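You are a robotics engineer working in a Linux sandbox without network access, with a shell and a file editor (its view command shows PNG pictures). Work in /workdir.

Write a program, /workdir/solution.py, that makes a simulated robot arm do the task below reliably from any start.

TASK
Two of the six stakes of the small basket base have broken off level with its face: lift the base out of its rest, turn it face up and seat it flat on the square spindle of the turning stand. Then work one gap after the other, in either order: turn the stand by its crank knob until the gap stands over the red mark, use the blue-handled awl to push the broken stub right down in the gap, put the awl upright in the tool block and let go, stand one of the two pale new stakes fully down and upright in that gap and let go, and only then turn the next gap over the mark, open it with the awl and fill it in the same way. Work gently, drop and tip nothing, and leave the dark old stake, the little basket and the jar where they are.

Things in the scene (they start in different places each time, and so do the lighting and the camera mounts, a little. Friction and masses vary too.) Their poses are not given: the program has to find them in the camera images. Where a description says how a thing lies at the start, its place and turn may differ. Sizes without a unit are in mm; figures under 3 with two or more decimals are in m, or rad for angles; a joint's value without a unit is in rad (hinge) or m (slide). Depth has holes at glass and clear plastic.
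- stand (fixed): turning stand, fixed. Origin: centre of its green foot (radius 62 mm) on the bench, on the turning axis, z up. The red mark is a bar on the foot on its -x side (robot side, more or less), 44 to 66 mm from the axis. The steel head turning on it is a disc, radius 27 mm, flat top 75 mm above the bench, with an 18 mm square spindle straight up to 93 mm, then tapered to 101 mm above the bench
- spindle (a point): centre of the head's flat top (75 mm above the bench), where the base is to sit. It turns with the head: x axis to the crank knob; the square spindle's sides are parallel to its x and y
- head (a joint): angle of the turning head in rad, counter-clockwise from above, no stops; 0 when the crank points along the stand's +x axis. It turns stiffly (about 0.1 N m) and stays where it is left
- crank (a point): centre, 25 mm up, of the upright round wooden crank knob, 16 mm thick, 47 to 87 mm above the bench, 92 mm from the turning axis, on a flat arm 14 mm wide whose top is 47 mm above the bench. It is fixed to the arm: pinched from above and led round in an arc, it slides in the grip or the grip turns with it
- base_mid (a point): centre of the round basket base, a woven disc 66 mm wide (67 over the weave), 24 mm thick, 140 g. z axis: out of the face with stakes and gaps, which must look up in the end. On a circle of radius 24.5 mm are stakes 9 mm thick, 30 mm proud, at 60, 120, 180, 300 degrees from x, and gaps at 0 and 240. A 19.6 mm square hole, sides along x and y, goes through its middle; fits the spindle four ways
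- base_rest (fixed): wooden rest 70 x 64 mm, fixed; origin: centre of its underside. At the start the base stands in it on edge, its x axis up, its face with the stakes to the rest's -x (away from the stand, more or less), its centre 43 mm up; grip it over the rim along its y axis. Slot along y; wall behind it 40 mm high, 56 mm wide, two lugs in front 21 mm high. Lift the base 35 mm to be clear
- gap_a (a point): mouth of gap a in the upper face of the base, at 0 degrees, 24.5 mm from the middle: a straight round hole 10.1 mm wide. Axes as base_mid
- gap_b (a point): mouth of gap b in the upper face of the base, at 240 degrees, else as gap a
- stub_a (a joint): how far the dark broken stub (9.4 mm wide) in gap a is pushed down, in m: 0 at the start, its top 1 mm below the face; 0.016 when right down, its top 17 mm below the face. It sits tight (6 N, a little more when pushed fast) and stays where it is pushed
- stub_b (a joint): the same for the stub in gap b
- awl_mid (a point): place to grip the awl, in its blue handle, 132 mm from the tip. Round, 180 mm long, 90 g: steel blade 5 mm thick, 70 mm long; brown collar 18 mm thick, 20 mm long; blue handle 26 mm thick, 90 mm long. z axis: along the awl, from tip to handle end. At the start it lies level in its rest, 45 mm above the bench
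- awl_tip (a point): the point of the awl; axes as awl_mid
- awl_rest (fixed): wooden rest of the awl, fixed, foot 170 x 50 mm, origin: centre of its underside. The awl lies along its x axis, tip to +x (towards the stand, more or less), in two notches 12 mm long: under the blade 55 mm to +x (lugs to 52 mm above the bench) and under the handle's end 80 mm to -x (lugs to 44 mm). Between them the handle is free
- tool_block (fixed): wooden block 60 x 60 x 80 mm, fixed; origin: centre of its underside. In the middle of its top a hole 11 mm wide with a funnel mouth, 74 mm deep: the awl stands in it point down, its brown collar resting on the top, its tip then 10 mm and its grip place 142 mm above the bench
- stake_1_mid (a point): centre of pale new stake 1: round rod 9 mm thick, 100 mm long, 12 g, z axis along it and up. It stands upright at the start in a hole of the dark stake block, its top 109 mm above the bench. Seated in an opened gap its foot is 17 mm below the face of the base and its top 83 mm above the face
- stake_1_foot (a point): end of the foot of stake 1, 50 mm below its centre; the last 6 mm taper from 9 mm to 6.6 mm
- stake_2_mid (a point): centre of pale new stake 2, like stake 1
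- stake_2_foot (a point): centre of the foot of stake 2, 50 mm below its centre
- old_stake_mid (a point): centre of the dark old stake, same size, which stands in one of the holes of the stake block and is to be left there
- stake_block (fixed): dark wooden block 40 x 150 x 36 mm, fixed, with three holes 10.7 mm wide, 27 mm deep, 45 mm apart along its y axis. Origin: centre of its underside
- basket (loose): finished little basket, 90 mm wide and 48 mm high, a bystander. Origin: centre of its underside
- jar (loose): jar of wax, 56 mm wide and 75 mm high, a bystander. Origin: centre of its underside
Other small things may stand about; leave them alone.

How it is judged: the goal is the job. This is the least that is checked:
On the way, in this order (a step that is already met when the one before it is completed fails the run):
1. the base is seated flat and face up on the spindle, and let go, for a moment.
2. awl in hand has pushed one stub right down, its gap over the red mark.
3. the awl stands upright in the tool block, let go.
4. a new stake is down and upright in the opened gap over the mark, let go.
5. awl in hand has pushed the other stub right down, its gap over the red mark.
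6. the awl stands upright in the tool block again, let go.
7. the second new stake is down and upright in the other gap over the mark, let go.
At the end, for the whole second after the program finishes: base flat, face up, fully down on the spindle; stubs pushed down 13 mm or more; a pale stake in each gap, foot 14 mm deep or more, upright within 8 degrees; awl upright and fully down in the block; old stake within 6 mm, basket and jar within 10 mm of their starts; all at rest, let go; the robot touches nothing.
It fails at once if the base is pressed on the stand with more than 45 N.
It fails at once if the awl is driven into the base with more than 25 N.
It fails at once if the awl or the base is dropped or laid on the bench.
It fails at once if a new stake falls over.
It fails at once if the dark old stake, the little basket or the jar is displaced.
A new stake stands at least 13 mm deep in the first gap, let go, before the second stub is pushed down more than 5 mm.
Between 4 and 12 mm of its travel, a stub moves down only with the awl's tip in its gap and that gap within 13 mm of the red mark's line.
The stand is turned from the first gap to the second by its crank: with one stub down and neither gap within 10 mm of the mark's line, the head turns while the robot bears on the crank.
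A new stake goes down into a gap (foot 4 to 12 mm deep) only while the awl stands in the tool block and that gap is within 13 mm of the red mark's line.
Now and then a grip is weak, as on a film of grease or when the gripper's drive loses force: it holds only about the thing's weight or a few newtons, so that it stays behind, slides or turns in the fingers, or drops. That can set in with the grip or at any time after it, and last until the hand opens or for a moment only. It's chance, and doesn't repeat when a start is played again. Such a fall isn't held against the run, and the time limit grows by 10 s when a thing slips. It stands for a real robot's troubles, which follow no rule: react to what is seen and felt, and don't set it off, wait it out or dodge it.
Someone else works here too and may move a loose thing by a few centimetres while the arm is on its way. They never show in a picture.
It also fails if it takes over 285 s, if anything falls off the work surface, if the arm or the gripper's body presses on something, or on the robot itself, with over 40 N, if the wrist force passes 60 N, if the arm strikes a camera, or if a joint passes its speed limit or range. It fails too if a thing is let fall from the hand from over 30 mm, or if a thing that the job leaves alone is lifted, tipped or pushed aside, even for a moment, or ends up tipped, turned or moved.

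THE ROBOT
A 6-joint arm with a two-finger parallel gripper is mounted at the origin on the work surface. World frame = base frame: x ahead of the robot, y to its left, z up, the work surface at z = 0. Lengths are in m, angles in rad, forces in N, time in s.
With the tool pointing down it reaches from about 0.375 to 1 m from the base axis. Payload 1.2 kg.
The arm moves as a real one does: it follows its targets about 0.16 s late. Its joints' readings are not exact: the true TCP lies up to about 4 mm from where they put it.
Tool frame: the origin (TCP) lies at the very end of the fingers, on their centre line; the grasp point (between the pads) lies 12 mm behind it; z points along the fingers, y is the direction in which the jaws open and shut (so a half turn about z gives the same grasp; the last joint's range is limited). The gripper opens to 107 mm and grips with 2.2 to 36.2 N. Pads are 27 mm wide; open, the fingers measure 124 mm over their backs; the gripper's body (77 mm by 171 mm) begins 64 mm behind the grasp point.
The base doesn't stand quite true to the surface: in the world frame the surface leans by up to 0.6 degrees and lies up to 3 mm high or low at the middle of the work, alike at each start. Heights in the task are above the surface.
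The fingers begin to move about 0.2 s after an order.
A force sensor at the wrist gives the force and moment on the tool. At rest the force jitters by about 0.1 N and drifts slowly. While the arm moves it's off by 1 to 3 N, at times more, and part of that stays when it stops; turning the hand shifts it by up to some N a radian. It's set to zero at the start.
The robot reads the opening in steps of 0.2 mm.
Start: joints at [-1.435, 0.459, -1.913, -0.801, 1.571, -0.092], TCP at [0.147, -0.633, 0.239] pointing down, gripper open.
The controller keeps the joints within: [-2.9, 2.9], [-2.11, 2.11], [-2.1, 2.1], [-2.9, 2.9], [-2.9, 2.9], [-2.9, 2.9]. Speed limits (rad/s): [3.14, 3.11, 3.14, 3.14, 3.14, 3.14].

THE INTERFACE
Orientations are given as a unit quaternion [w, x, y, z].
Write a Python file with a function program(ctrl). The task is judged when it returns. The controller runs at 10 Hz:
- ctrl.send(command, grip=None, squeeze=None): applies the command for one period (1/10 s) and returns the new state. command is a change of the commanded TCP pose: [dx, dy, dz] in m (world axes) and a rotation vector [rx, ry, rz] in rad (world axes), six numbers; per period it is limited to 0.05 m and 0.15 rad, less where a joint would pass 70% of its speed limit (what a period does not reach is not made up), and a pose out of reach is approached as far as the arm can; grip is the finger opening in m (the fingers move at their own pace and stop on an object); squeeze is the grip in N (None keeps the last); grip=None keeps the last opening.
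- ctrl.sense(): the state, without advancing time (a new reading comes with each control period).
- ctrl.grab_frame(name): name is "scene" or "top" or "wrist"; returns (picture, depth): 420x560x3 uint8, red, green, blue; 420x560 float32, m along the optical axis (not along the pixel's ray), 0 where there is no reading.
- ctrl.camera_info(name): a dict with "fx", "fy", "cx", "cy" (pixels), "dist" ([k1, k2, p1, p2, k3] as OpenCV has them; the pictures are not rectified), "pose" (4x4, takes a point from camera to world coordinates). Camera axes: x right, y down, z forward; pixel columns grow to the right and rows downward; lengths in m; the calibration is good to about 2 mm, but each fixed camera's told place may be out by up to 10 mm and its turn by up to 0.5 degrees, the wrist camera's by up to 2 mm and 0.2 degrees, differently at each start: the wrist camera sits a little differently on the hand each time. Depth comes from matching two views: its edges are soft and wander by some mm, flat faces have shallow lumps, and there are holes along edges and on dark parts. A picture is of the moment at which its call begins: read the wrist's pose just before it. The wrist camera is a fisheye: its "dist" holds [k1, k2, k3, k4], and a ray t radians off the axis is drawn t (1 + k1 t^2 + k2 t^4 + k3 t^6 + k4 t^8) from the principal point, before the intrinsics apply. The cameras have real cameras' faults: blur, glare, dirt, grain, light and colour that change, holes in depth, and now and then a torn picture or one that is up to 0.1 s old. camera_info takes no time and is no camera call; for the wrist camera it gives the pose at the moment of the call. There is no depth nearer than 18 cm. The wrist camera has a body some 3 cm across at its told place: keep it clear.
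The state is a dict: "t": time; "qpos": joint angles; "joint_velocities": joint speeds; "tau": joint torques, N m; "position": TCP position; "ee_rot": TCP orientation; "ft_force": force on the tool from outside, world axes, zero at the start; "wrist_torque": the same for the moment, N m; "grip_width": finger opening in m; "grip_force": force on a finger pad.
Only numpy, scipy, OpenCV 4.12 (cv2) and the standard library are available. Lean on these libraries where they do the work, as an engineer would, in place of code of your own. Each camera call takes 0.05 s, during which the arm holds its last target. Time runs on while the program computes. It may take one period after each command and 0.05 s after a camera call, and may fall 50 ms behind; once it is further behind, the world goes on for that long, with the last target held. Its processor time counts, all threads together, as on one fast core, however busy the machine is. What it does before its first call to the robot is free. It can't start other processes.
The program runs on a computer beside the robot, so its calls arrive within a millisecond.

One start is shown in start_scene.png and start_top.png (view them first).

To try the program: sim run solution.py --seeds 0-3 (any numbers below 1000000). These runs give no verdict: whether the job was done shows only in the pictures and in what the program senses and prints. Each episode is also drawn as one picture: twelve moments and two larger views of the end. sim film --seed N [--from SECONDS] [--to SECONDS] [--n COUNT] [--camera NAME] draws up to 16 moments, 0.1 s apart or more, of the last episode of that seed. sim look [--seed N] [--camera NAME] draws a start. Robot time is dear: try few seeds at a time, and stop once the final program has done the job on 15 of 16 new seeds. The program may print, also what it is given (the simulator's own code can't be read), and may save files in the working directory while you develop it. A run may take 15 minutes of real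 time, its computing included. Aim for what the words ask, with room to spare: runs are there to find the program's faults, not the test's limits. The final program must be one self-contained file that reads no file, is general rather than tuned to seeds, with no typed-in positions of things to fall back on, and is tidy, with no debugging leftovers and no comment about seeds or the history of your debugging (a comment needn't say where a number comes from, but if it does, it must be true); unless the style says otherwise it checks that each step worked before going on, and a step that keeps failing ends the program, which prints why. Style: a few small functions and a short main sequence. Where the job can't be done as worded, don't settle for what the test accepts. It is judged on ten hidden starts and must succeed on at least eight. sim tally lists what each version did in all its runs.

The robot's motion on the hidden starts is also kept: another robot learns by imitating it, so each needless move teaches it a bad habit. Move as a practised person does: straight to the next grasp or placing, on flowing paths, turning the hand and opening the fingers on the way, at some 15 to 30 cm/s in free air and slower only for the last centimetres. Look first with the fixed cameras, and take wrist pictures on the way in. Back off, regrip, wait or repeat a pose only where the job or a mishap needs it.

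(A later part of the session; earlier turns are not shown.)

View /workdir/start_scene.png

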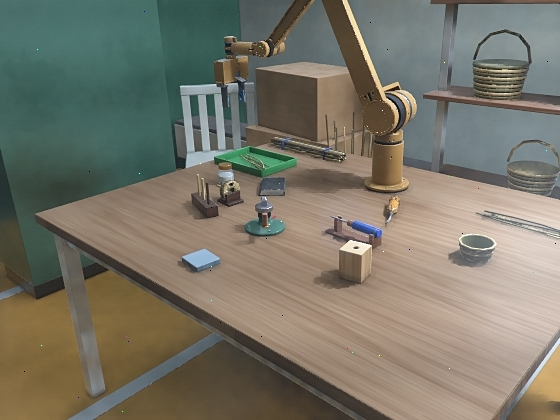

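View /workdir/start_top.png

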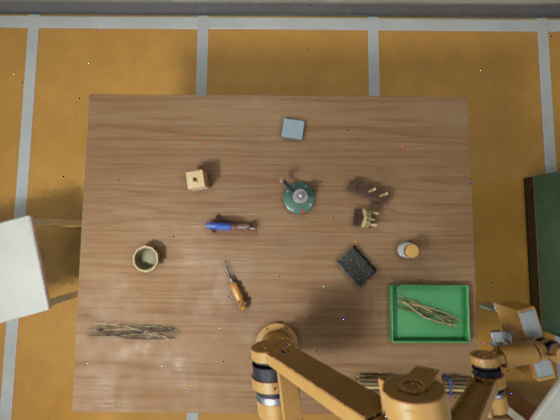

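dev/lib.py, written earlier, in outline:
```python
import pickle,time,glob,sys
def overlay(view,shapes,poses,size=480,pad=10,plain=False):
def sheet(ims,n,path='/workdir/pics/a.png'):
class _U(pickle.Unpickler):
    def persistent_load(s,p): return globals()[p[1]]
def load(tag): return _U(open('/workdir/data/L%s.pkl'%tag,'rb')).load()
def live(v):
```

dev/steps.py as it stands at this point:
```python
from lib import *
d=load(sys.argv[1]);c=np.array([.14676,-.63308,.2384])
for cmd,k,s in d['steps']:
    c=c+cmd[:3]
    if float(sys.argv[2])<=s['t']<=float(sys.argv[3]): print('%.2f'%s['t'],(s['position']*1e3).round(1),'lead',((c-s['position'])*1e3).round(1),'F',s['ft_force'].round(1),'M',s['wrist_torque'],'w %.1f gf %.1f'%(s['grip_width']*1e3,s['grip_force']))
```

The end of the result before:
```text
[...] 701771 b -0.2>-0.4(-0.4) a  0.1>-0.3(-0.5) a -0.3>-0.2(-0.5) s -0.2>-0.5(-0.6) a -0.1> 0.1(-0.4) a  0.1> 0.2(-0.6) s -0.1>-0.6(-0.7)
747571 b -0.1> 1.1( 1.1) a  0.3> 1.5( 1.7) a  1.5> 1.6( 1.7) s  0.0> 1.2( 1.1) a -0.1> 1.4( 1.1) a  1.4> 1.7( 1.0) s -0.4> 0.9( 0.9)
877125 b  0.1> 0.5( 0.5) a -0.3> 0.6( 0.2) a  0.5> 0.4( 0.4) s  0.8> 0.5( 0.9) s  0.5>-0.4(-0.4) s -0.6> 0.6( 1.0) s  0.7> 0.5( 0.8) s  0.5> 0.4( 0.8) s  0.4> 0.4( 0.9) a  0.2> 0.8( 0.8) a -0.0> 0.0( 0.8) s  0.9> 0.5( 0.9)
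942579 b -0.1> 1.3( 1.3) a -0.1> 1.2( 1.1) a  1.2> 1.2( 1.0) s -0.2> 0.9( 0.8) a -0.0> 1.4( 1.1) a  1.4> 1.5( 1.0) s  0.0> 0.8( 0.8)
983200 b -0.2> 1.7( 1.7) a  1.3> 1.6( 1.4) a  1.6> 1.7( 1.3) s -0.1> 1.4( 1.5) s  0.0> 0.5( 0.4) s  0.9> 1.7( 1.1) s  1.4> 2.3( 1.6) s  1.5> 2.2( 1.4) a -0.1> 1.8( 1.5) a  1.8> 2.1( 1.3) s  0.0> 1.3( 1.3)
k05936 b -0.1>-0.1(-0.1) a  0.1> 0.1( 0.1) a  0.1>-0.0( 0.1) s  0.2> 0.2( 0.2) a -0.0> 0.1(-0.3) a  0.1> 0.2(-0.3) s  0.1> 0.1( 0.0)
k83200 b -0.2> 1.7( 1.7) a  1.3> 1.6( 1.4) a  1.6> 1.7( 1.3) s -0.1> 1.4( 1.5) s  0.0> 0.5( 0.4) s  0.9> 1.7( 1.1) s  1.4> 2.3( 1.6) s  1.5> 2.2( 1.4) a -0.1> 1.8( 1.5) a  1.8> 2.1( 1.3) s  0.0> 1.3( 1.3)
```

```bash
cd /workdir/dev && export OMP_NUM_THREADS=1 && cat > t_y2.py <<'E'
from lib import *
for f in sorted(glob.glob('/workdir/data/L*.pkl')):
    d=load(f[-10:-4]); line=f[-10:-4]; seen=set()
    for name,t,a,v in d['calls']:
        if name!='see_held': continue
        th=rekind(a)[0]; key=(th.kind.name,round(th.home[1][0,3],3),th.home[0])
        if key in seen: continue
        seen.add(key)
        line+=' %s tilt %5.1f'%(th.kind.name[-5:][0],th.pose[1,2]*1e3)
    print(line)
E
python t_y2.py; cat ../src/45_plan.py; python steps.py 453566 66 76 | head -110
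```

```text
056923 b tilt   0.2 a tilt  -0.6 s tilt  -0.4 a tilt   0.2 s tilt   0.2
117446 b tilt   0.3 a tilt  -0.2 a tilt  -0.3 s tilt  -1.1 a tilt   0.4 s tilt  -0.6
173386 b tilt   0.1 a tilt  -0.1 s tilt  -0.6 a tilt   0.3 s tilt  -0.0
224507 b tilt   0.2 a tilt  -0.2 s tilt  -0.4 a tilt  -0.1 s tilt   0.3
258853 b tilt   0.2 a tilt  -0.4 s tilt  -0.5 a tilt  -0.4 s tilt  -0.3
278906 b tilt   0.3 a tilt  -0.4 s tilt  -0.2 a tilt  -0.4 s tilt   0.0
370498 b tilt   0.4 a tilt  -0.2 s tilt  -0.2 a tilt  -0.5 s tilt  -0.3
405936 b tilt   0.4 a tilt  -0.3 s tilt  -0.2 a tilt   0.5 s tilt   0.1
436655 b tilt   0.3 a tilt  -0.3 s tilt  -0.1 a tilt  -0.5 s tilt  -0.2
453566 b tilt   0.1 a tilt  -0.5 s tilt  -0.7 a tilt -18.6 s tilt -30.4
490118 b tilt   0.5 a tilt  -0.3 s tilt  -0.2 a tilt  -0.3 s tilt  -0.0
655346 b tilt   0.4 a tilt  -0.4 s tilt  -0.0 a tilt  -0.3 s tilt  -0.2
682869 b tilt   0.5 a tilt  -0.4 s tilt   0.1 a tilt   0.9 a tilt   0.3 s tilt   0.4
701771 b tilt   0.3 a tilt  -0.3 s tilt  -0.1 a tilt  -0.4 s tilt  -0.0
747571 b tilt   0.3 a tilt  -0.4 s tilt  -0.4 a tilt  -0.1 s tilt  -0.0
877125 b tilt  -1.1 a tilt   1.7 s tilt  -5.8 a tilt  -5.4 s tilt  -5.3
942579 b tilt   0.0 a tilt  -0.1 s tilt   0.4 a tilt  -0.4 s tilt  -0.3
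983200 b tilt   0.4 a tilt  -1.0 s tilt  -0.8 s tilt  -0.1 a tilt  -0.2 s tilt  -0.3
k05936 b tilt   0.4 a tilt  -0.3 s tilt  -0.2 a tilt   0.5 s tilt   0.1
k83200 b tilt   0.4 a tilt  -1.0 s tilt  -0.8 s tilt  -0.1 a tilt  -0.2 s tilt  -0.3

# ---------------------------------------------------------------- choosing grasps

YAWS = np.arange(-180, 180, 15) * DEG
BARRED, FLIP_COST = 1e3, 6.0
KNOB_GRIP, KNOB_OPENING, OVER_KNOB = 76 * MM, 34 * MM, 45 * MM
STAND_OFF = 65 * MM  # how far back along the fingers a grasp is looked at


def crowding(gap, wanted):
    return np.where(gap > 0.15 * wanted, 8 * np.maximum(1 - gap / wanted, 0) ** 2, BARRED)


def strain(poses, flipped, posts, load=None, load_posts=None):
    """Cost and joint angles of each row of TCP poses: nearness to the joints' limits and to things."""
    T, q, fourth = solve(stance_of(poses, flipped))
    room = np.minimum(joint_room(q), abs(np.sin(q[..., 4])) - 0.3).min(-1)
    cost = np.where(room > 0.03, (np.maximum(0.2 - room, 0) / 0.12) ** 2, BARRED)
    cost[(abs(np.diff(q[..., 5], axis=-1)) > 2).any(-1)] = BARRED
    ok = cost < BARRED
    if ok.any():
        cost[ok] += crowding(arm_gap(posts, T[ok], fourth[ok]).min(-1), 28 * MM)
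        if load is not None:
            cost[ok] += crowding(gap_to(load_posts, T[ok], load, floor=False).min(-1), 10 * MM)
    return cost, q


def travel(q_from, q_to):
    return 0.5 * np.linalg.norm((q_to - q_from)[..., 3:], axis=-1)


def cheapest_chain(q_now, stops):
    """(cost, grip, option at the first stop).  A stop is (cost, joints), both indexed [grip, option]."""
    total, q_next = stops[-1][0], stops[-1][1][:, None, :, 0]
    for cost, q in stops[-2::-1]:
        total, q_next = cost + (total[:, None] + travel(q[:, :, None, -1], q_next)).min(2), q[:, None, :, 0]
    total = total + travel(q_now, q_next[:, 0])
    return total.min(), *np.unravel_index(total.argmin(), total.shape)


def above(T, *heights):
    return np.stack([shift(z=h) @ T for h in heights], -3)


def backed(T, *distances):
    return np.stack([T @ shift(z=-d) for d in distances], -3)


def finger_tips(T, opening):
    """Height of the lowest corner of the fingertips."""
    corners = np.c_[tuple(grid([-0.0135, 0.0135], np.array([-1, 1]) * (opening / 2 + 0.008), [0]))]
    return apply(T, corners)[..., 2].min(-1)


def pick_strain(bench, thing, grips, flipped):
    """Cost and joint angles of taking a thing with each of some grips, given in its own frame."""
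    pose = bench.pose_of(thing)
    underside = (thing.body_at(pose) @ [0, 0, 1, -1]).min()
    picks = shift(z=max(-underside, 0)) @ pose @ grips  # the arm may see the bench lower than zero
    middle = place(picks @ shift(z=-12 * MM))[..., 2]
    picks = shift(z=np.maximum(MM - finger_tips(picks, thing.kind.opening), 0)) @ picks
    poses = np.concatenate([backed(picks, STAND_OFF, 0.03, 0), above(picks, 0.07)], -3)
    holder = "base_rest" if thing is bench.base and thing.where == "rest" else None
    cost, q = strain(poses, flipped, bench.posts(thing), finger_balls(thing.kind.opening), bench.posts(thing, holder))
    shallow = finger_tips(picks, -0.016) > middle - 1.5 * MM
    return cost + BARRED * shallow + (picks[..., 2, 1] / 0.35) ** 2 * (4 if thing.where == "bench" else 1), q


def strain_either(poses, flipped, *obstacles):
    """Like strain, with the options of the other wrist solution added to the last axis of options."""
    (cost, q), (other_cost, other_q) = (strain(poses, wrist, *obstacles) for wrist in (flipped, not flipped))
    return np.concatenate([cost, other_cost + FLIP_COST], -1), np.concatenate([q, other_q], -3)


def base_options(bench, flipped, q_now):
    """Cheapest (cost, grip in the base's frame) for each of the four ways onto the spindle."""
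    if bench.base.where == "rest":
        spins, leans = grid([0], np.arange(25, 81, 5) * DEG)
    else:
        spins, leans = grid(np.arange(12) * 30 * DEG, np.arange(25, 96, 10) * DEG)
    grips = grasp(spins, -leans)  # the camera ends up low, where it sees the spindle under the base
    cost, q = pick_strain(bench, bench.base, grips, flipped)
    cost += 0.5 * travel(q_now, q[:, 0]) + ((leans - 45 * DEG) / (22 * DEG)) ** 2
    options = []
    for way in range(4):
        seat = bench.head @ turn(2, way * np.pi / 2) @ SEATED @ grips
        poses = np.concatenate([above(seat, 0.05, 0), backed(seat, STAND_OFF)], 1)
        more, q_seat = strain(poses, flipped, bench.posts(bench.base), finger_balls(BASE_KIND.opening),
                              bench.posts(bench.base, "stand"))
        total = cost + more + travel(q[:, -1], q_seat[:, 0])
        options.append((total.min(), grips[total.argmin()]))
    return options


def crank_arc(head, sweep, yaw, follow, pitch, share):
    """TCP poses at shares of a sweep of the crank, the hand turning by `follow` of the sweep."""
    knob = place(head @ turn(2, sweep * share) @ shift(CRANK_RADIUS, 0, KNOB_GRIP))
    return shift(*np.moveaxis(knob, -1, 0)) @ grasp(*np.broadcast_arrays(yaw + follow * sweep * share, pitch))


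def crank_option(bench, gap, flipped, q_now=None):
    """Cheapest (cost, (sweep, yaw, follow, pitch)) that brings a gap over the mark."""
    short = bench.off_mark(gap)
    sweeps = [short] + [short - 2 * np.pi * np.sign(short)] * int(abs(short) > 110 * DEG)
    sweep, yaw, follow, pitch = (a[:, None] for a in grid(sweeps, YAWS[::2], [0, 0.5, 1], np.arange(-45, 31, 15) * DEG))
    share = np.array([0, 0, 0.2, 0.4, 0.6, 0.8, 1, 1])
    lifted = shift(z=np.array([1, 0, 0, 0, 0, 0, 0, 1]) * OVER_KNOB)
    poses = lifted @ crank_arc(bench.head, sweep, yaw, follow, pitch, share)
    posts = bench.posts("crank", *bench.stakes_in("stand"))
    cost, q = strain(poses, flipped, posts, finger_balls(KNOB_OPENING), posts)
    for stake in bench.stakes_in("stand"):  # it goes round with the head: turn the hand back instead
        centre, ok = shift(*place(bench.head)), cost < BARRED
        T = centre @ turn(2, -sweep[ok] * share) @ inverse(centre) @ poses[ok]
        post = [[*place(bench.mouth(stake.gap))[:2], 5 * MM, 182 * MM]]
        cost[ok] += crowding(gap_to(post, T, np.vstack([HAND, finger_balls(KNOB_OPENING)])).min(-1), 28 * MM)
    slanting = np.sin(yaw + (follow - 1) * sweep * share - heading(bench.head)) ** 2  # pads that drag, not push
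    cost += 0.5 * slanting.mean(1) + (0.6 * abs(sweep) + (pitch / (45 * DEG)) ** 2)[:, 0]
    cost += 0.3 * abs(q[:, 0, 5]) if q_now is None else travel(q_now, q[:, 0])
    best = cost.argmin()
    return cost[best], (sweep[best, 0], yaw[best, 0], follow[best, 0], pitch[best, 0])


def hidden_cost(bench, gap, yaws):
    """Cost, per yaw of the hand, of having stakes between the wrist camera and a gap."""
    cost, filled = 0.0, [stake.gap for stake in bench.stakes_in("stand")]
    for angle in [60 * DEG, 120 * DEG, 180 * DEG, 300 * DEG] + filled:
        dx, dy, _ = place(bench.mouth(angle) - bench.mouth(gap))
        off = wrap(yaws + 8 * DEG - np.arctan2(dy, dx)) * np.hypot(dx, dy)
        tall, close = angle in filled, np.hypot(dx, dy) < 0.03
        cost = cost + np.exp(-(off / (0.016 if tall else 0.009)) ** 2) * (4 if tall else 1.5 if close else 0.3)
    return cost


def rod_grips(thing, standing):
    """Pitches and heights of the grips to choose from, their spins about the rod, and the easiest pitch."""
    kind = thing.kind
    if standing:  # a leaning camera sees a slip of the awl better
        return *grid(np.arange(-45, 1, 7.5) * DEG, [kind.hold]), YAWS, 30 * DEG * (kind is AWL_KIND)
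    if thing.where == "rest":
        return *grid(np.arange(-75, -34, 5) * DEG, [kind.hold]), np.arange(-40, 41, 10) * DEG, 50 * DEG
    holds = kind.hold + np.array([0, -1, 1]) * (0.022 if kind is AWL_KIND else 0.008)
    return *grid(np.r_[-125:-19:10, 25:86:10] * DEG, holds), np.array([-30, -15, -5, 0, 5, 15, 30]) * DEG, 50 * DEG


def rod_option(bench, things, gap, flipped, q_now):
    """Cheapest (cost, (thing, grip in its frame)) for taking the awl, or one of the stakes, to a gap."""
    kind, fallen = things[0].kind, things[0].where == "bench"
    pitch, hold, spins, easiest = rod_grips(things[0], bench.pose_of(things[0])[2, 2] > 0.7)
    pitch, hold = pitch[:, None], hold[:, None]
    posts, carry = bench.posts(*things), strain_either if fallen else strain
    upright = shift(z=hold) @ grasp(YAWS, pitch)
    in_and_out = above(bench.mouth(gap) @ upright, 0.045, -GAP_DEPTH, 0.045)
    cost, q = carry(in_and_out, flipped, posts, finger_balls(kind.opening), posts)
    awkward = ((abs(pitch) - easiest) / (18 * DEG)) ** 2 + 3 * (pitch > 0) + 100 * abs(hold - kind.hold)
    stops = [(cost + awkward + hidden_cost(bench, gap, np.tile(YAWS, 1 + fallen)), q)]
    if kind is AWL_KIND:
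        stops.append(carry(above(headed(bench.block @ AWL_IN_BLOCK, 0) @ upright, 0.1, 0), flipped, posts))
    grips, options = shift(z=hold) @ grasp(spins + np.pi * (pitch > 0), pitch), []
    for thing in things:
        total, row, spin = cheapest_chain(q_now, [pick_strain(bench, thing, grips, flipped)] + stops)
        options.append((total, (thing, grips[row, spin])))
    return min(options, key=lambda option: option[0])


def either_wrist(flipped, option):
    """(cost, flipped, choice) from option(flipped); the wrist is turned over only where that is needed."""
    cost, choice = option(flipped)
    if cost > FLIP_COST + 4:
        other_cost, other = option(not flipped)
        if other_cost + FLIP_COST < cost:
            return other_cost + FLIP_COST, not flipped, other
    return cost, flipped, choice


def cranking_cost(bench, way, order, flipped):
    """Cost of both turns of the crank, with the base seated a given way."""
    future, total = copy.deepcopy(bench), 0.0
    future.seated = future.head @ turn(2, way * np.pi / 2)
    for gap, stake in zip(order, future.stakes):
        cost, flipped, (sweep, *_) = either_wrist(flipped, lambda wrist: crank_option(future, gap, wrist))
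        reach = np.hypot(*place(bench.head)[:2]) - 0.64  # beyond this the plain wrist solution has the more room
        total += cost + 20 * max(reach if flipped else -reach, 0)
        future.turn_head(sweep)
        future.awl.where, stake.where, stake.gap = "block", "stand", gap
    return total


def plan_base(bench, tool, flipped_now):
    """Wrist solution and grip for the base, its way onto the spindle, and the order of the gaps."""
    starts = [(cost + 1.5 * (flipped != flipped_now), flipped, grip, way) for flipped in (False, True)
              for way, (cost, grip) in enumerate(base_options(bench, flipped, solve(stance_of(tool, flipped))[1]))]
    plans = [(cost + cranking_cost(bench, way, order, flipped), flipped, grip, way, order)
             for cost, flipped, grip, way in sorted(starts, key=lambda start: start[0])[:5] if cost < BARRED
             for order in (GAP_ANGLES, GAP_ANGLES[::-1])]
    if not plans:
        raise Failure("no grasp of the base is within reach and clear of other things")
    return min(plans, key=lambda plan: plan[0])[1:]

66.03 [610.3 -32.7 205.8] lead [ 0.8  1.5 16.8] F [-0.   0.1 -2.5] M [0.1  0.46 0.06] w 25.4 gf 26.0
66.13 [610.8 -32.8 217.6] lead [ 0.5  1.5 17.5] F [ 0.5 -0.1 -2. ] M [0.05 0.46 0.03] w 25.4 gf 26.0
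66.23 [611.1 -32.9 230.5] lead [-0.2  4.9 16.4] F [ 0.5 -0.2 -1.3] M [0.03 0.46 0.03] w 25.4 gf 26.0
66.33 [611.  -30.8 242.7] lead [-1.3 12.9 14.1] F [ 0.4 -1.2 -1.4] M [0.01 0.45 0.01] w 25.4 gf 26.0
66.43 [610.2 -23.5 253.2] lead [-2.6 22.3 10.7] F [ 0.5 -1.8 -0.4] M [-0.    0.44  0.01] w 25.4 gf 26.0
66.53 [608.6  -9.7 261.5] lead [-4.  32.   6.7] F [-0.7 -2.4  0.2] M [-0.01  0.44  0.01] w 25.4 gf 26.0
66.63 [606.3  10.5 267.3] lead [-5.1 38.3  2.6] F [ 0.5 -1.9 -1.2] M [0.   0.45 0.02] w 25.4 gf 26.0
66.73 [603.6  35.  270.8] lead [-5.9 40.5 -0.6] F [ 1.4 -1.  -1.8] M [-0.    0.45  0.03] w 25.4 gf 26.0
66.83 [600.2  61.4 272.1] lead [-5.9 41.  -2.4] F [-0.7 -0.4  0.5] M [-0.    0.47  0.04] w 25.4 gf 26.0
66.93 [596.6  88.  272.3] lead [-5.8 41.  -3.9] F [-0.3 -0.8 -0.7] M [-0.03  0.45  0.05] w 25.4 gf 26.0
67.03 [592.5 114.7 271.9] lead [-5.1 41.  -5.5] F [ 0.1 -2.9 -1.5] M [-0.04  0.46  0.04] w 25.4 gf 26.0
67.13 [589.  141.4 270.4] lead [-4.9 40.9 -6.8] F [ 0.6 -1.6 -0.4] M [-0.06  0.46  0.05] w 25.4 gf 26.0
67.23 [585.5 167.9 268. ] lead [-4.9 40.9 -7.9] F [-1.3 -0.8 -0.8] M [-0.08  0.46  0.05] w 25.4 gf 26.0
67.33 [582.1 194.5 264.9] lead [-4.8 40.8 -9. ] F [-0.1 -2.1 -1.4] M [-0.1   0.45  0.05] w 25.4 gf 26.0
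67.43 [578.6 220.9 261.1] lead [ -4.8  40.6 -10.1] F [-0.6 -0.8  0.4] M [-0.1   0.46  0.05] w 25.4 gf 26.0
67.53 [575.2 247.2 256.6] lead [ -4.7  40.4 -11.4] F [-1.2 -1.3  0.6] M [-0.13  0.44  0.06] w 25.4 gf 26.0
67.63 [571.8 273.4 251.2] lead [ -4.6  39.8 -13.6] F [-0.6 -2.  -0.4] M [-0.13  0.43  0.05] w 25.4 gf 26.0
67.73 [568.5 298.8 244.5] lead [ -3.7  33.4 -13.2] F [ 0.6 -1.3 -1.7] M [-0.12  0.44  0.08] w 25.4 gf 26.0
67.83 [565.4 320.4 237.5] lead [ -2.2  24.2 -11. ] F [ 0.7 -1.6 -1.7] M [-0.13  0.45  0.09] w 25.4 gf 26.0
67.93 [563.3 335.9 231.5] lead [-0.9 14.7 -8. ] F [ 0.5 -1.7 -1.4] M [-0.13  0.44  0.09] w 25.4 gf 26.0
68.03 [562.3 344.7 227.3] lead [ 0.1  5.9 -3.7] F [-0.1 -0.8 -2.1] M [-0.14  0.46  0.08] w 25.4 gf 26.0
68.13 [562.1 347.7 225.7] lead [ 0.2  2.9 -2.1] F [ 0.2 -0.6 -1.4] M [-0.16  0.44  0.06] w 25.4 gf 26.0
68.23 [562.4 348.2 225.7] lead [-0.1  2.4 -2.2] F [ 0.  -1.  -0.8] M [-0.18  0.43  0.05] w 25.4 gf 26.0
68.33 [562.6 348.3 225.9] lead [-0.2  2.4 -2.3] F [ 0.2 -1.1 -1.1] M [-0.18  0.43  0.04] w 25.4 gf 26.0
68.43 [562.6 348.4 225.7] lead [-0.2  2.2 -2.1] F [ 0.2 -0.8 -0.9] M [-0.18  0.44  0.05] w 25.4 gf 26.0
68.53 [562.5 348.6 225.5] lead [-0.1  2.  -1.9] F [ 0.2 -1.  -1. ] M [-0.18  0.43  0.06] w 25.4 gf 26.0
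68.91 [562.4 349.  225.1] lead [ 0.2  1.5 -3.2] F [ 0.1 -0.9 -1.1] M [-0.19  0.42  0.05] w 25.4 gf 26.0
69.01 [562.7 349.4 224.4] lead [ 0.   0.9 -5.9] F [ 0.3 -0.5 -0.5] M [-0.17  0.41  0.05] w 25.4 gf 26.0
69.11 [562.6 349.5 221.9] lead [ 0.3  0.7 -6.8] F [ 0.2 -1.4 -0.2] M [-0.18  0.43  0.05] w 25.4 gf 26.0
69.21 [562.7 349.1 218.3] lead [ 0.4  0.9 -6.7] F [-0.1 -0.8 -1. ] M [-0.18  0.43  0.04] w 25.4 gf 26.0
69.31 [562.8 348.7 214.8] lead [ 0.2  1.3 -5.1] F [ 0.1 -0.7 -1.3] M [-0.2   0.43  0.05] w 25.4 gf 26.0
69.41 [563.  348.6 212.1] lead [ 0.1  1.5 -7.3] F [ 0.6 -0.7 -1.1] M [-0.18  0.42  0.04] w 25.4 gf 26.0
69.51 [563.  348.5 208.7] lead [-0.   1.6 -6.8] F [ 0.4 -0.4 -0.9] M [-0.18  0.43  0.04] w 25.4 gf 26.0
69.61 [562.9 348.5 205.1] lead [ 0.1  1.6 -4.9] F [-0.  -1.5 -1.1] M [-0.19  0.43  0.04] w 25.4 gf 26.0
69.71 [562.9 348.5 202.7] lead [ 0.1  1.6 -3.7] F [ 0.1 -0.7 -0.9] M [-0.19  0.44  0.03] w 25.4 gf 26.0
69.81 [562.9 348.5 201.2] lead [ 0.1  1.6 -3.4] F [ 0.4 -0.7 -0.9] M [-0.19  0.43  0.05] w 25.4 gf 26.0
69.91 [562.9 348.5 200. ] lead [ 0.   1.6 -3.5] F [ 0.4 -0.8 -1.2] M [-0.19  0.42  0.05] w 25.4 gf 26.0
70.01 [562.9 348.5 198.9] lead [ 0.   1.6 -3.5] F [ 0.5 -0.8 -1. ] M [-0.18  0.44  0.05] w 25.4 gf 26.0
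70.11 [562.9 348.5 197.6] lead [ 0.   1.6 -3.4] F [ 0.2 -1.1 -0.9] M [-0.19  0.44  0.05] w 25.4 gf 26.0
70.21 [562.9 348.5 196.4] lead [ 0.1  1.6 -3.4] F [ 0.  -0.5 -1. ] M [-0.19  0.43  0.06] w 25.4 gf 26.0
70.31 [562.9 348.5 195.1] lead [ 0.   1.6 -3.4] F [ 0.6 -0.7 -0.4] M [-0.18  0.43  0.05] w 25.4 gf 26.0
70.41 [562.9 348.5 193.9] lead [ 0.   1.6 -3.4] F [ 0.1 -0.6 -1. ] M [-0.19  0.44  0.05] w 25.4 gf 26.0
70.51 [562.9 348.5 192.7] lead [ 0.   1.7 -3.7] F [ 0.3 -1.1 -0.8] M [-0.19  0.43  0.04] w 25.4 gf 26.0
70.61 [562.9 348.5 191.3] lead [ 0.   1.7 -4.5] F [ 0.  -0.6 -0.7] M [-0.17  0.45  0.06] w 25.4 gf 26.0
70.71 [562.9 348.5 189.3] lead [ 0.   1.7 -5.6] F [ 0.4 -1.1 -1.1] M [-0.13  0.46  0.07] w 25.4 gf 26.0
70.81 [562.9 348.5 186.6] lead [ 0.   1.7 -7.3] F [ 0.5 -1.5 -0.9] M [-0.12  0.48  0.08] w 25.4 gf 26.0
70.91 [562.9 348.5 182.8] lead [-0.   1.7 -9.5] F [-0.4 -0.2 -0.2] M [-0.1   0.49  0.08] w 25.4 gf 26.0
71.01 [562.9 348.5 177.4] lead [ -0.1   1.7 -12.7] F [-0.1 -0.5 -0.7] M [-0.09  0.52  0.1 ] w 25.4 gf 26.0
71.11 [562.9 348.6 169.9] lead [ -0.2   1.7 -17.1] F [ 0.1 -0.1 -0.6] M [-0.04  0.52  0.11] w 25.4 gf 26.0
71.21 [562.9 348.5 159.8] lead [ -0.2   1.8 -17.1] F [ 0.6 -0.7 -0.5] M [0.   0.56 0.14] w 25.4 gf 26.0
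71.31 [562.6 348.5 149.2] lead [  0.    1.8 -12.5] F [-0.5 -0.7 -0.8] M [-0.02  0.53  0.12] w 25.4 gf 26.0
71.41 [562.5 348.5 141.2] lead [ 0.1  1.8 -8.2] F [ 0.4 -0.3 -1.3] M [-0.02  0.51  0.11] w 25.4 gf 26.0
71.51 [562.5 348.6 136.5] lead [ 0.1  1.7 -5.6] F [ 0.2 -0.4 -0.9] M [-0.02  0.53  0.12] w 25.4 gf 26.0
71.61 [562.5 348.7 133.8] lead [ 0.1  1.7 -4.3] F [-0.1 -0.4 -0.4] M [-0.04  0.53  0.12] w 25.4 gf 26.0
71.71 [562.6 348.7 132.1] lead [ 0.   1.6 -3.8] F [ 0.1 -0.2 -0.7] M [-0.04  0.53  0.11] w 25.4 gf 26.0
71.81 [562.6 348.8 130.8] lead [ 0.   1.6 -3.7] F [-0.  -0.2 -0.8] M [-0.05  0.55  0.12] w 25.4 gf 26.0
71.91 [562.6 348.8 129.5] lead [ 0.   1.6 -3.6] F [-0.4 -0.3 -0.6] M [-0.05  0.55  0.11] w 25.4 gf 26.0
72.01 [562.8 348.9 129.1] lead [-0.2  1.5 -4.4] F [-1.1 -0.5  7.8] M [ 0.24 -0.06  0.12] w 25.4 gf 26.0
72.11 [563. 349. 129.] lead [-0.4  1.4 -3.5] F [-1.9 -1.2 10.1] M [ 0.26 -0.1   0.1 ] w 25.4 gf 26.0
72.21 [563.2 348.9 129. ] lead [-0.2  0.   0.1] F [-3.1  0.  12.5] M [ 0.6  -0.09  0.23] w 25.4 gf 26.0
72.31 [562.7 348.7 129.3] lead [ 0.3  0.2 -0.2] F [-2.1  1.4  1.4] M [0.58 0.88 0.35] w 25.4 gf 26.1
72.41 [562.7 347.6 129.7] lead [ 0.3  1.3 -0.7] F [-0.1 -1.   0.1] M [-0.14  0.35  0.05] w 38.0 gf 0.0
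72.51 [562.9 347.3 129.9] lead [ 0.1  1.7 -0.9] F [-0.2 -1.1 -0.1] M [-0.14  0.36  0.05] w 43.3 gf 0.0
72.61 [562.9 347.  130.1] lead [-1.5  1.2  1.7] F [ 0.4 -0.6 -0.6] M [-0.14  0.35  0.04] w 44.0 gf 0.0
72.71 [562.  346.6 131.6] lead [-3.8  0.2  5.5] F [ 0.1 -0.7 -0.5] M [-0.13  0.35  0.05] w 44.0 gf 0.0
72.81 [559.4 345.5 135.9] lead [-5.9 -0.9  9.4] F [-0.  -0.4 -0.4] M [-0.14  0.34  0.05] w 44.0 gf 0.0
72.91 [555.3 343.7 143.1] lead [-8.2 -2.  13. ] F [ 0.3  0.2 -0.7] M [-0.13  0.35  0.04] w 44.0 gf 0.0
73.01 [549.8 341.3 152.9] lead [-9.1 -2.5 14. ] F [ 1.4 -1.9 -1. ] M [-0.14  0.34  0.03] w 44.0 gf 0.0
73.11 [543.8 338.6 163.9] lead [-9.4 -2.9 13.8] F [ 0.3 -0.5 -0.1] M [-0.13  0.36  0.05] w 44.0 gf 0.0
73.21 [537.6 335.5 174.6] lead [-7.8 -9.  10.5] F [-0.7 -1.1  0.2] M [-0.1   0.34  0.06] w 44.0 gf 0.0
73.31 [532.1 328.9 183.2] lead [ -5.1 -17.9   6.1] F [-0.  -0.   0.4] M [-0.1   0.34  0.07] w 44.0 gf 0.0
73.41 [528.5 316.2 188.6] lead [ -2.7 -26.7   1.6] F [ 1.   0.3 -0.1] M [-0.09  0.35  0.06] w 44.0 gf 0.0
73.51 [526.8 297.1 190.8] lead [ -0.5 -35.3  -3. ] F [-0.1 -0.9  0.1] M [-0.08  0.35  0.06] w 44.0 gf 0.0
73.61 [526.6 272.5 190.2] lead [  0.2 -38.4  -4.7] F [-0.1 -0.8 -0.5] M [-0.09  0.34  0.05] w 44.0 gf 0.0
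73.71 [527.1 245.5 188.2] lead [  0.5 -39.1  -5.1] F [-0.6 -0.8 -1.5] M [-0.07  0.34  0.03] w 31.1 gf 0.0
73.81 [527.7 218.  185.9] lead [  0.9 -39.2  -5.3] F [ 0.1 -0.4 -0.2] M [-0.05  0.33  0.03] w 25.0 gf 0.0
73.91 [528.7 190.4 183.5] lead [  1.5 -39.1  -5.4] F [-0.7  0.3 -0.6] M [-0.04  0.34  0.03] w 24.0 gf 0.0
74.01 [530.  162.8 181.3] lead [  2.2 -39.1  -5.8] F [-0.4 -2.   0.6] M [-0.01  0.33  0.04] w 24.0 gf 0.0
74.11 [531.8 135.3 179.5] lead [  3.1 -39.1  -6.6] F [-0.2 -0.7 -0.9] M [-0.01  0.3   0.04] w 24.0 gf 0.0
74.21 [533.8 107.8 176.8] lead [  4.8 -39.   -6.6] F [ 1.3 -0.1  0.4] M [0.01 0.32 0.02] w 24.0 gf 0.0
74.31 [536.8  80.4 174.1] lead [  6.3 -38.9  -6.5] F [ 0.  -0.3  0.1] M [0.02 0.29 0.02] w 24.0 gf 0.0
74.41 [540.8  53.2 171.6] lead [  7.6 -38.7  -6.5] F [ 0.2 -0.3 -0.6] M [0.03 0.28 0.03] w 24.0 gf 0.0
74.51 [545.8  26.1 169. ] lead [  9.  -38.5  -6.6] F [ 0.7 -2.5  0.5] M [0.05 0.26 0.03] w 24.0 gf 0.0
74.61 [551.6  -0.8 166.4] lead [ 10.2 -38.3  -6.6] F [-1.1 -0.9  0.2] M [0.07 0.25 0.02] w 24.0 gf 0.0
74.71 [558.2 -27.6 163.8] lead [ 11.4 -38.1  -6.5] F [ 0.3 -0.3  0.2] M [0.07 0.22 0.03] w 24.0 gf 0.0
74.81 [565.6 -54.1 161.3] lead [ 12.3 -37.9  -6.5] F [ 1.7 -1.2  0.5] M [0.08 0.22 0.02] w 24.0 gf 0.0
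74.91 [573.7 -80.6 158.8] lead [ 13.1 -37.6  -6.4] F [ 0.4 -1.   0.9] M [0.09 0.2  0.01] w 24.0 gf 0.0
75.01 [ 582.2 -106.9  156.3] lead [ 13.7 -37.5  -6.4] F [ 0.9 -0.6 -0.4] M [0.1  0.18 0.02] w 24.0 gf 0.0
75.11 [ 591.2 -133.1  154. ] lead [ 14.  -37.3  -6.4] F [ 0.7 -1.3 -0.1] M [0.09 0.16 0.02] w 24.0 gf 0.0
75.21 [ 600.4 -159.2  151.6] lead [ 14.3 -37.2  -6.3] F [ 0.5 -1.2  0.4] M [0.09 0.16 0.02] w 24.0 gf 0.0
75.31 [ 609.9 -185.3  149.4] lead [ 14.3 -37.1  -6.4] F [ 0.4  0.3 -0.6] M [0.09 0.13 0.01] w 24.0 gf 0.0
75.41 [ 619.5 -211.3  147.2] lead [ 14.2 -37.   -6.4] F [ 0.7 -0.7  0.4] M [0.09 0.13 0.01] w 24.0 gf 0.0
75.51 [ 628.8 -237.1  144.9] lead [ 11.9 -30.7  -5.7] F [ 1.  -0.5  1. ] M [0.06 0.09 0.01] w 24.0 gf 0.0
75.61 [ 636.3 -259.3  142. ] lead [  9.1 -21.6  -4. ] F [ 0.1 -0.6 -0.8] M [0.04 0.08 0.  ] w 24.0 gf 0.0
75.71 [ 641.6 -275.5  139.6] lead [  6.2 -11.8  -2.1] F [ 0.7 -0.6 -0.7] M [0.04 0.08 0.01] w 24.0 gf 0.0
75.81 [ 644.7 -285.3  138.1] lead [ 3.1 -2.1 -0.7] F [ 0.8 -1.5 -0.3] M [ 0.04  0.08 -0.  ] w 24.0 gf 0.0
75.91 [ 646.  -288.7  137.9] lead [ 1.8  1.4 -0.4] F [ 0.5 -1.2 -0.1] M [0.08 0.09 0.01] w 24.0 gf 0.0
```

```bash
cd /workdir/dev && export OMP_NUM_THREADS=1 && cat steps.py hook.py; cat ../src/00_head.py
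```

```text
from lib import *
d=load(sys.argv[1]);c=np.array([.14676,-.63308,.2384])
for cmd,k,s in d['steps']:
    c=c+cmd[:3]
    if float(sys.argv[2])<=s['t']<=float(sys.argv[3]): print('%.2f'%s['t'],(s['position']*1e3).round(1),'lead',((c-s['position'])*1e3).round(1),'F',s['ft_force'].round(1),'M',s['wrist_torque'],'w %.1f gf %.1f'%(s['grip_width']*1e3,s['grip_force']))

# ---- dev logging
import pickle as _pk, traceback as _tb, os as _os, json as _js
np.set_printoptions(precision=2,suppress=True,linewidth=200)
_L={'steps':[],'calls':[],'fits':[],'txt':[]}; _now=[0]; _print=print
def print(*a): _L['txt'].append('%.1f '%_now[0]+' '.join(map(str,a))); _print('%.1f'%_now[0],*a)
def _note(*a): _L['txt'].append('%.1f '%_now[0]+' '.join(map(str,a)))
_sum=[]
def _wrap(name):
    f=globals()[name]
    def g(*a):
        _L['calls'].append([name,_now[0],copy.deepcopy(a[1:]),a[0]]); n=len(_L['fits'])
        try: return f(*a)
        finally:
            F=_L['fits'][n:]
            if F:
                if len(F)>1:
                    best=max(F[1:],key=lambda x:x[4].mean()); _L['fits'][n:]=[F[0],best]; _sum.append('[%s x%d]'%(name[4:],len(F)))
                for x in _L['fits'][n:]: _note(' ',name,x[3]*1e3,x[4])
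    globals()[name]=g
for _n in [n for n in globals() if n.startswith('see_') and n!='see_thing']: _wrap(_n)
_fit=fit
def fit(view,shapes,poses_of,*a,**k):
    x,s=_fit(view,shapes,poses_of,*a,**k); _L['fits'].append((view,shapes,poses_of(x),x.copy(),s,_now[0])); return x,s
_press=Arm.press
def _p(self,mouth,axis,bottom,*a):
    n=len(_L['steps']); r=_press(self,mouth,axis,bottom,*a); F=np.array([s['ft_force'] for _,_,s in _L['steps'][n:]]); F=F-F[0]
    t='%s:%.1f/%s%s(%.0f,%.0fN)'%(self.held.kind.name[-5:].strip() if self.held else '-',r.depth*1e3,'-' if r.touch is None else '%.1f'%(r.touch*1e3),'' if r.firm else ' SOFT',abs(F[:,:2]).max(),F[:,2].max())
    _sum.append(t); _note('press',t); return r
Arm.press=_p
_INJ=_js.load(open('/workdir/dev/inject.json')) if _os.path.exists('/workdir/dev/inject.json') else {}
class _C:
    def __init__(s,c):
        s.c=c; s.sense=c.sense; s.camera_info=c.camera_info; s.top=[]; s.n=0; s.g=1; s.k=0; s.sq=0; s.weak=[]
        s.tag='%06d'%(int(abs(c.camera_info('top')['pose'][0,3])*1e8)%10**6); s.inj=_INJ.get(s.tag,[])
    def grab_frame(s,n):
        r=s.c.grab_frame(n)
        if n=='top': s.top.append((s.c.camera_info(n),)+tuple(r))
        return r
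    def send(s,cmd,**k):
        if k.get('squeeze'): s.sq=k['squeeze']
        if k.get('grip') is not None:
            if k['grip']==0 and s.g!=0: s.n+=1; s.k=0
            s.g=k['grip']
        s.k+=1; kk=dict(k)
        for n,a,b,mode,val in s.inj:   # n-th closing, from tick a to b
            if n==s.n and s.g==0:
                if a<=s.k<b: kk[mode]=val
                if s.k==b: kk.update(grip=0.,squeeze=s.sq)
        r=s.c.send(cmd,**kk); _now[0]=r['t']; _L['steps'].append((np.array(cmd),k,r))
        if s.g==0 and s.k>5 and r['grip_force']<.7*s.sq: s.weak.append('%.1f:%.1fN/%.1f'%(r['t'],r['grip_force'],r['grip_width']*1e3))
        return r
_prog=program
def program(ctrl):
    c=_C(ctrl)
    try: _prog(c)
    except Exception: print(_tb.format_exc())
    try:
        h0=bench_maps(type('R',(),{'grab_frame':lambda s,n,it=iter(c.top[:3]):next(it)[1:],'camera_info':lambda s,n:c.top[0][0]})())[0]; h1=bench_maps(ctrl)[0]
        A,B=np.array(other_things(h0)),np.array(other_things(h1)); A=A[(A[:,3]>.04)&(A[:,2]<.075)&(abs(A[:,1])>.3)]
        _sum.append('moved:'+','.join('%.0f'%(np.linalg.norm(B[:,:2]-a[:2],axis=1).min()*1e3)+'(h%.0f)'%(a[3]*1e3) for a in A))
    except Exception as e: _print(e)
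    _print(*[x for x in _sum if x not in ('[base_in_rest x2]','[held x4]','[held x10]','[held x3]')]); _print('LOG',c.tag,'weak',len(c.weak),*c.weak[:8])
    views={}
    def V(v):
        if id(v) not in views: views[id(v)]=v._replace(picture=v.picture.astype(np.uint8),depth=v.depth.astype(np.float16),edginess=None)
        return views[id(v)]
    class P(_pk.Pickler):
        def persistent_id(s,o): return ('cls',o.__name__) if isinstance(o,type) and o in (View,Shape,Kind,Thing,Bench) else None
        def reducer_override(s,o): return (type(o),tuple(o)) if isinstance(o,(View,Shape,Kind)) else (object.__new__,(type(o),),o.__dict__) if isinstance(o,(Thing,Bench)) else NotImplemented
    P(open('/workdir/data/L%s.pkl'%c.tag,'wb')).dump({'steps':_L['steps'],'top':c.top,'txt':_L['txt'],'calls':[(n,t,a,V(v)) for n,t,a,v in _L['calls']],
      'fits':[(V(v),sh,p,x,s,t) for v,sh,p,x,s,t in _L['fits']]})
"""Mend a basket base: seat it on the turning stand, open its two gaps with the awl, fill them.

The top camera finds everything roughly; the wrist camera then fits a model of each thing to the
edges in its picture; the last millimetres of every insertion are done by feel.  The elbow's range
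keeps an upright hand out of part of the bench, so each grasp is chosen from many leaning ones.
Lengths are in m, angles in rad, poses are 4x4 matrices; shape tables are in mm.
"""
import contextlib
import copy
import functools
from collections import deque, namedtuple

import cv2
import numpy as np
from scipy.spatial.transform import Rotation

cv2.setNumThreads(1)
MM, DEG, PERIOD = 1e-3, np.pi / 180, 0.1
UP = np.array([0.0, 0.0, 1.0])


class Failure(Exception):
    """Something that ends the job."""


class Mishap(Failure):
    """Something after which the step can be tried again."""


class Unseen(Mishap):
    """A thing is not in the picture where it was expected."""


# ---------------------------------------------------------------- geometry

def wrap(angle):
    return (angle + np.pi) % (2 * np.pi) - np.pi


def unit(v):
    return v / np.maximum(np.linalg.norm(v, axis=-1, keepdims=True), 1e-12)


def turn(axis, angle):
    """Rotation about the x (0), y (1) or z (2) axis; the angle may be an array."""
    T = np.broadcast_to(np.eye(4), np.shape(angle) + (4, 4)).copy()
    i, j = (axis + 1) % 3, (axis + 2) % 3
    T[..., i, i] = T[..., j, j] = np.cos(angle)
    T[..., j, i] = np.sin(angle)
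    T[..., i, j] = -T[..., j, i]
    return T


def shift(x=0.0, y=0.0, z=0.0):
    offset = np.stack(np.broadcast_arrays(x, y, z), -1)
    T = np.broadcast_to(np.eye(4), offset.shape[:-1] + (4, 4)).copy()
    T[..., :3, 3] = offset
    return T


def apply(T, points):
    return points @ np.swapaxes(T[..., :3, :3], -1, -2) + T[..., None, :3, 3]


def place(T):
    return T[..., :3, 3]


def heading(T):
    return np.arctan2(T[1, 0], T[0, 0])


def headed(T, angle):
    """The pose T turned about its own z axis to a heading."""
    return T @ turn(2, angle - heading(T))


def inverse(T):
    return np.linalg.inv(T)


def rotation_between(T_from, T_to):
    return Rotation.from_matrix(T_to[..., :3, :3] @ np.swapaxes(T_from[..., :3, :3], -1, -2)).as_rotvec()


def grid(*axes):
    return [a.ravel() for a in np.meshgrid(*axes, indexing="ij")]


def grasp(yaw, pitch):
    """TCP pose that has its grasp point at the origin and its jaws level.

    The wrist camera is on the side that yaw points to; a negative pitch leans the hand that way.
    """
    return turn(2, yaw) @ turn(1, -pitch) @ turn(0, np.pi) @ shift(z=12 * MM)


# ---------------------------------------------------------------- the arm's build

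# Link lengths fitted to the joint and TCP readings.
SHOULDER, SIDE, UPPER_ARM, FOREARM, WRIST_LINK, TOOL = 0.2636, 0.06, 0.5184, 0.3792, 0.1538, 0.2178
ROLL_ERROR = turn(2, -0.57 * DEG)  # from the told TCP pose to the true one; fitted to wrist views of the fixed things
JOINT_RANGE = np.array([2.9, 2.11, 2.1, 2.9, 2.9, 2.9])


def stance_of(T, flipped):
    """[x, y, z, wrist pitch, wrist yaw, wrist roll] of a TCP pose, for one of the two wrist solutions."""
    wrist = place(T) - TOOL * T[..., :3, 2]
    swing = np.arctan2(wrist[..., 1], wrist[..., 0]) - np.arcsin(SIDE / np.hypot(wrist[..., 0], wrist[..., 1]))
    M = turn(2, -swing) @ T @ turn(0, np.pi)
    pitch = np.arctan2(M[..., 0, 2], M[..., 2, 2])
    yaw = np.arcsin(np.clip(-M[..., 1, 2], -1, 1))
    roll = np.arctan2(M[..., 1, 0], M[..., 1, 1])
    if flipped:
        pitch, yaw, roll = pitch + np.pi, -np.pi - yaw, wrap(roll + np.pi)
    return np.concatenate([place(T), np.stack([pitch, yaw, roll], -1)], -1)


def solve(stance):
    """TCP pose, joint angles and the frame of joint 4 (x along the forearm) for a stance."""
    x, y, z, pitch, yaw, roll = np.moveaxis(stance, -1, 0)
    swing = np.arctan2(y, x) - np.arcsin(np.clip((SIDE + TOOL * np.sin(yaw)) / np.hypot(x, y), -1, 1))
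    link = turn(2, swing) @ turn(1, pitch)
    T = shift(x, y, z) @ link @ turn(0, yaw) @ turn(2, roll) @ turn(0, np.pi)
    fourth = place(T) - TOOL * T[..., :3, 2] - WRIST_LINK * link[..., :3, 0]
    out, up = fourth[..., 0] * np.cos(swing) + fourth[..., 1] * np.sin(swing), fourth[..., 2] - SHOULDER
    bend = np.arccos(np.clip((out ** 2 + up ** 2 - UPPER_ARM ** 2 - FOREARM ** 2) / (2 * UPPER_ARM * FOREARM), -1, 1))
    lift = np.arctan2(out, up) - np.arctan2(FOREARM * np.sin(bend), UPPER_ARM + FOREARM * np.cos(bend))
    q = np.stack([swing, lift, -bend, pitch + np.pi / 2 - lift - bend, yaw + np.pi / 2, -roll], -1)
    return T, q, shift(*np.moveaxis(fourth, -1, 0)) @ turn(2, swing) @ turn(1, lift + bend + np.pi / 2)


def joint_room(q):
    """Least distance of any joint from its limit; a straight elbow counts as a limit."""
    return np.minimum((JOINT_RANGE - abs(q)).min(-1), -q[..., 2] - 0.35)


def balls(xs, ys, zs, radius):
    x, y, z = grid(xs, ys, zs)
    return np.c_[x, y, z, np.full(len(x), radius)] * MM


# The hand (tool frame) and the forearm's end (frame of joint 4) as balls: x, y, z, radius.
HAND = np.vstack([balls([-24, 0, 24], np.linspace(-71, 71, 7), [-91], 16),
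                  balls([0], np.linspace(-62, 62, 4), [-125, -160], 30),
                  balls([45], [0], [-105, -135], 16), balls([84], [-19], [-157], 22),
                  balls([0], [0], [-218], 45)])
FOREARM_END = np.vstack([balls([0], [0, -40, -80], [0], 36), balls([50, 100], [-40], [0], 32)])


def finger_balls(opening):
    rows = [balls([-8, 8], [side * (opening / MM / 2 + r - 1)], [z], r)
            for side in (-1, 1) for z, r in ((-5, 6), (-20, 7), (-38, 9), (-58, 12))]
    return np.vstack(rows)


def gap_to(posts, T, body, floor=True):
    """Least distance from balls carried by T to posts (x, y, radius, top) and to the bench."""
    p = apply(T, body[:, :3]).astype(np.float32)
    least = p[..., 2] if floor else np.ones_like(p[..., 2])
    low, high = p.reshape(-1, 3).min(0, initial=9) - 0.08, p.reshape(-1, 3).max(0, initial=-9) + 0.08
    for x, y, radius, top in np.asarray(posts, np.float32):
        if top > low[2] and low[0] - radius < x < high[0] + radius and low[1] - radius < y < high[1] + radius:
            aside, over = np.sqrt((p[..., 0] - x) ** 2 + (p[..., 1] - y) ** 2) - radius, p[..., 2] - top
            outside = np.sqrt(np.maximum(aside, 0) ** 2 + np.maximum(over, 0) ** 2)
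            least = np.minimum(least, outside + np.minimum(np.maximum(aside, over), 0))
    return (least - body[:, 3]).min(-1)


def arm_gap(posts, T, fourth):
    """Least distance of the hand's body and the forearm from the posts, and from each other."""
    p = abs(apply(inverse(fourth) @ T, HAND[:-1, :3]) - [0.19, -0.04, 0]) - [0.19, 0.013, 0.032]
    own = (np.linalg.norm(np.maximum(p, 0), axis=-1) - HAND[:-1, 3]).min(-1)
    return np.minimum(np.minimum(gap_to(posts, T, HAND), gap_to(posts, fourth, FOREARM_END)), own + 8 * MM)
```

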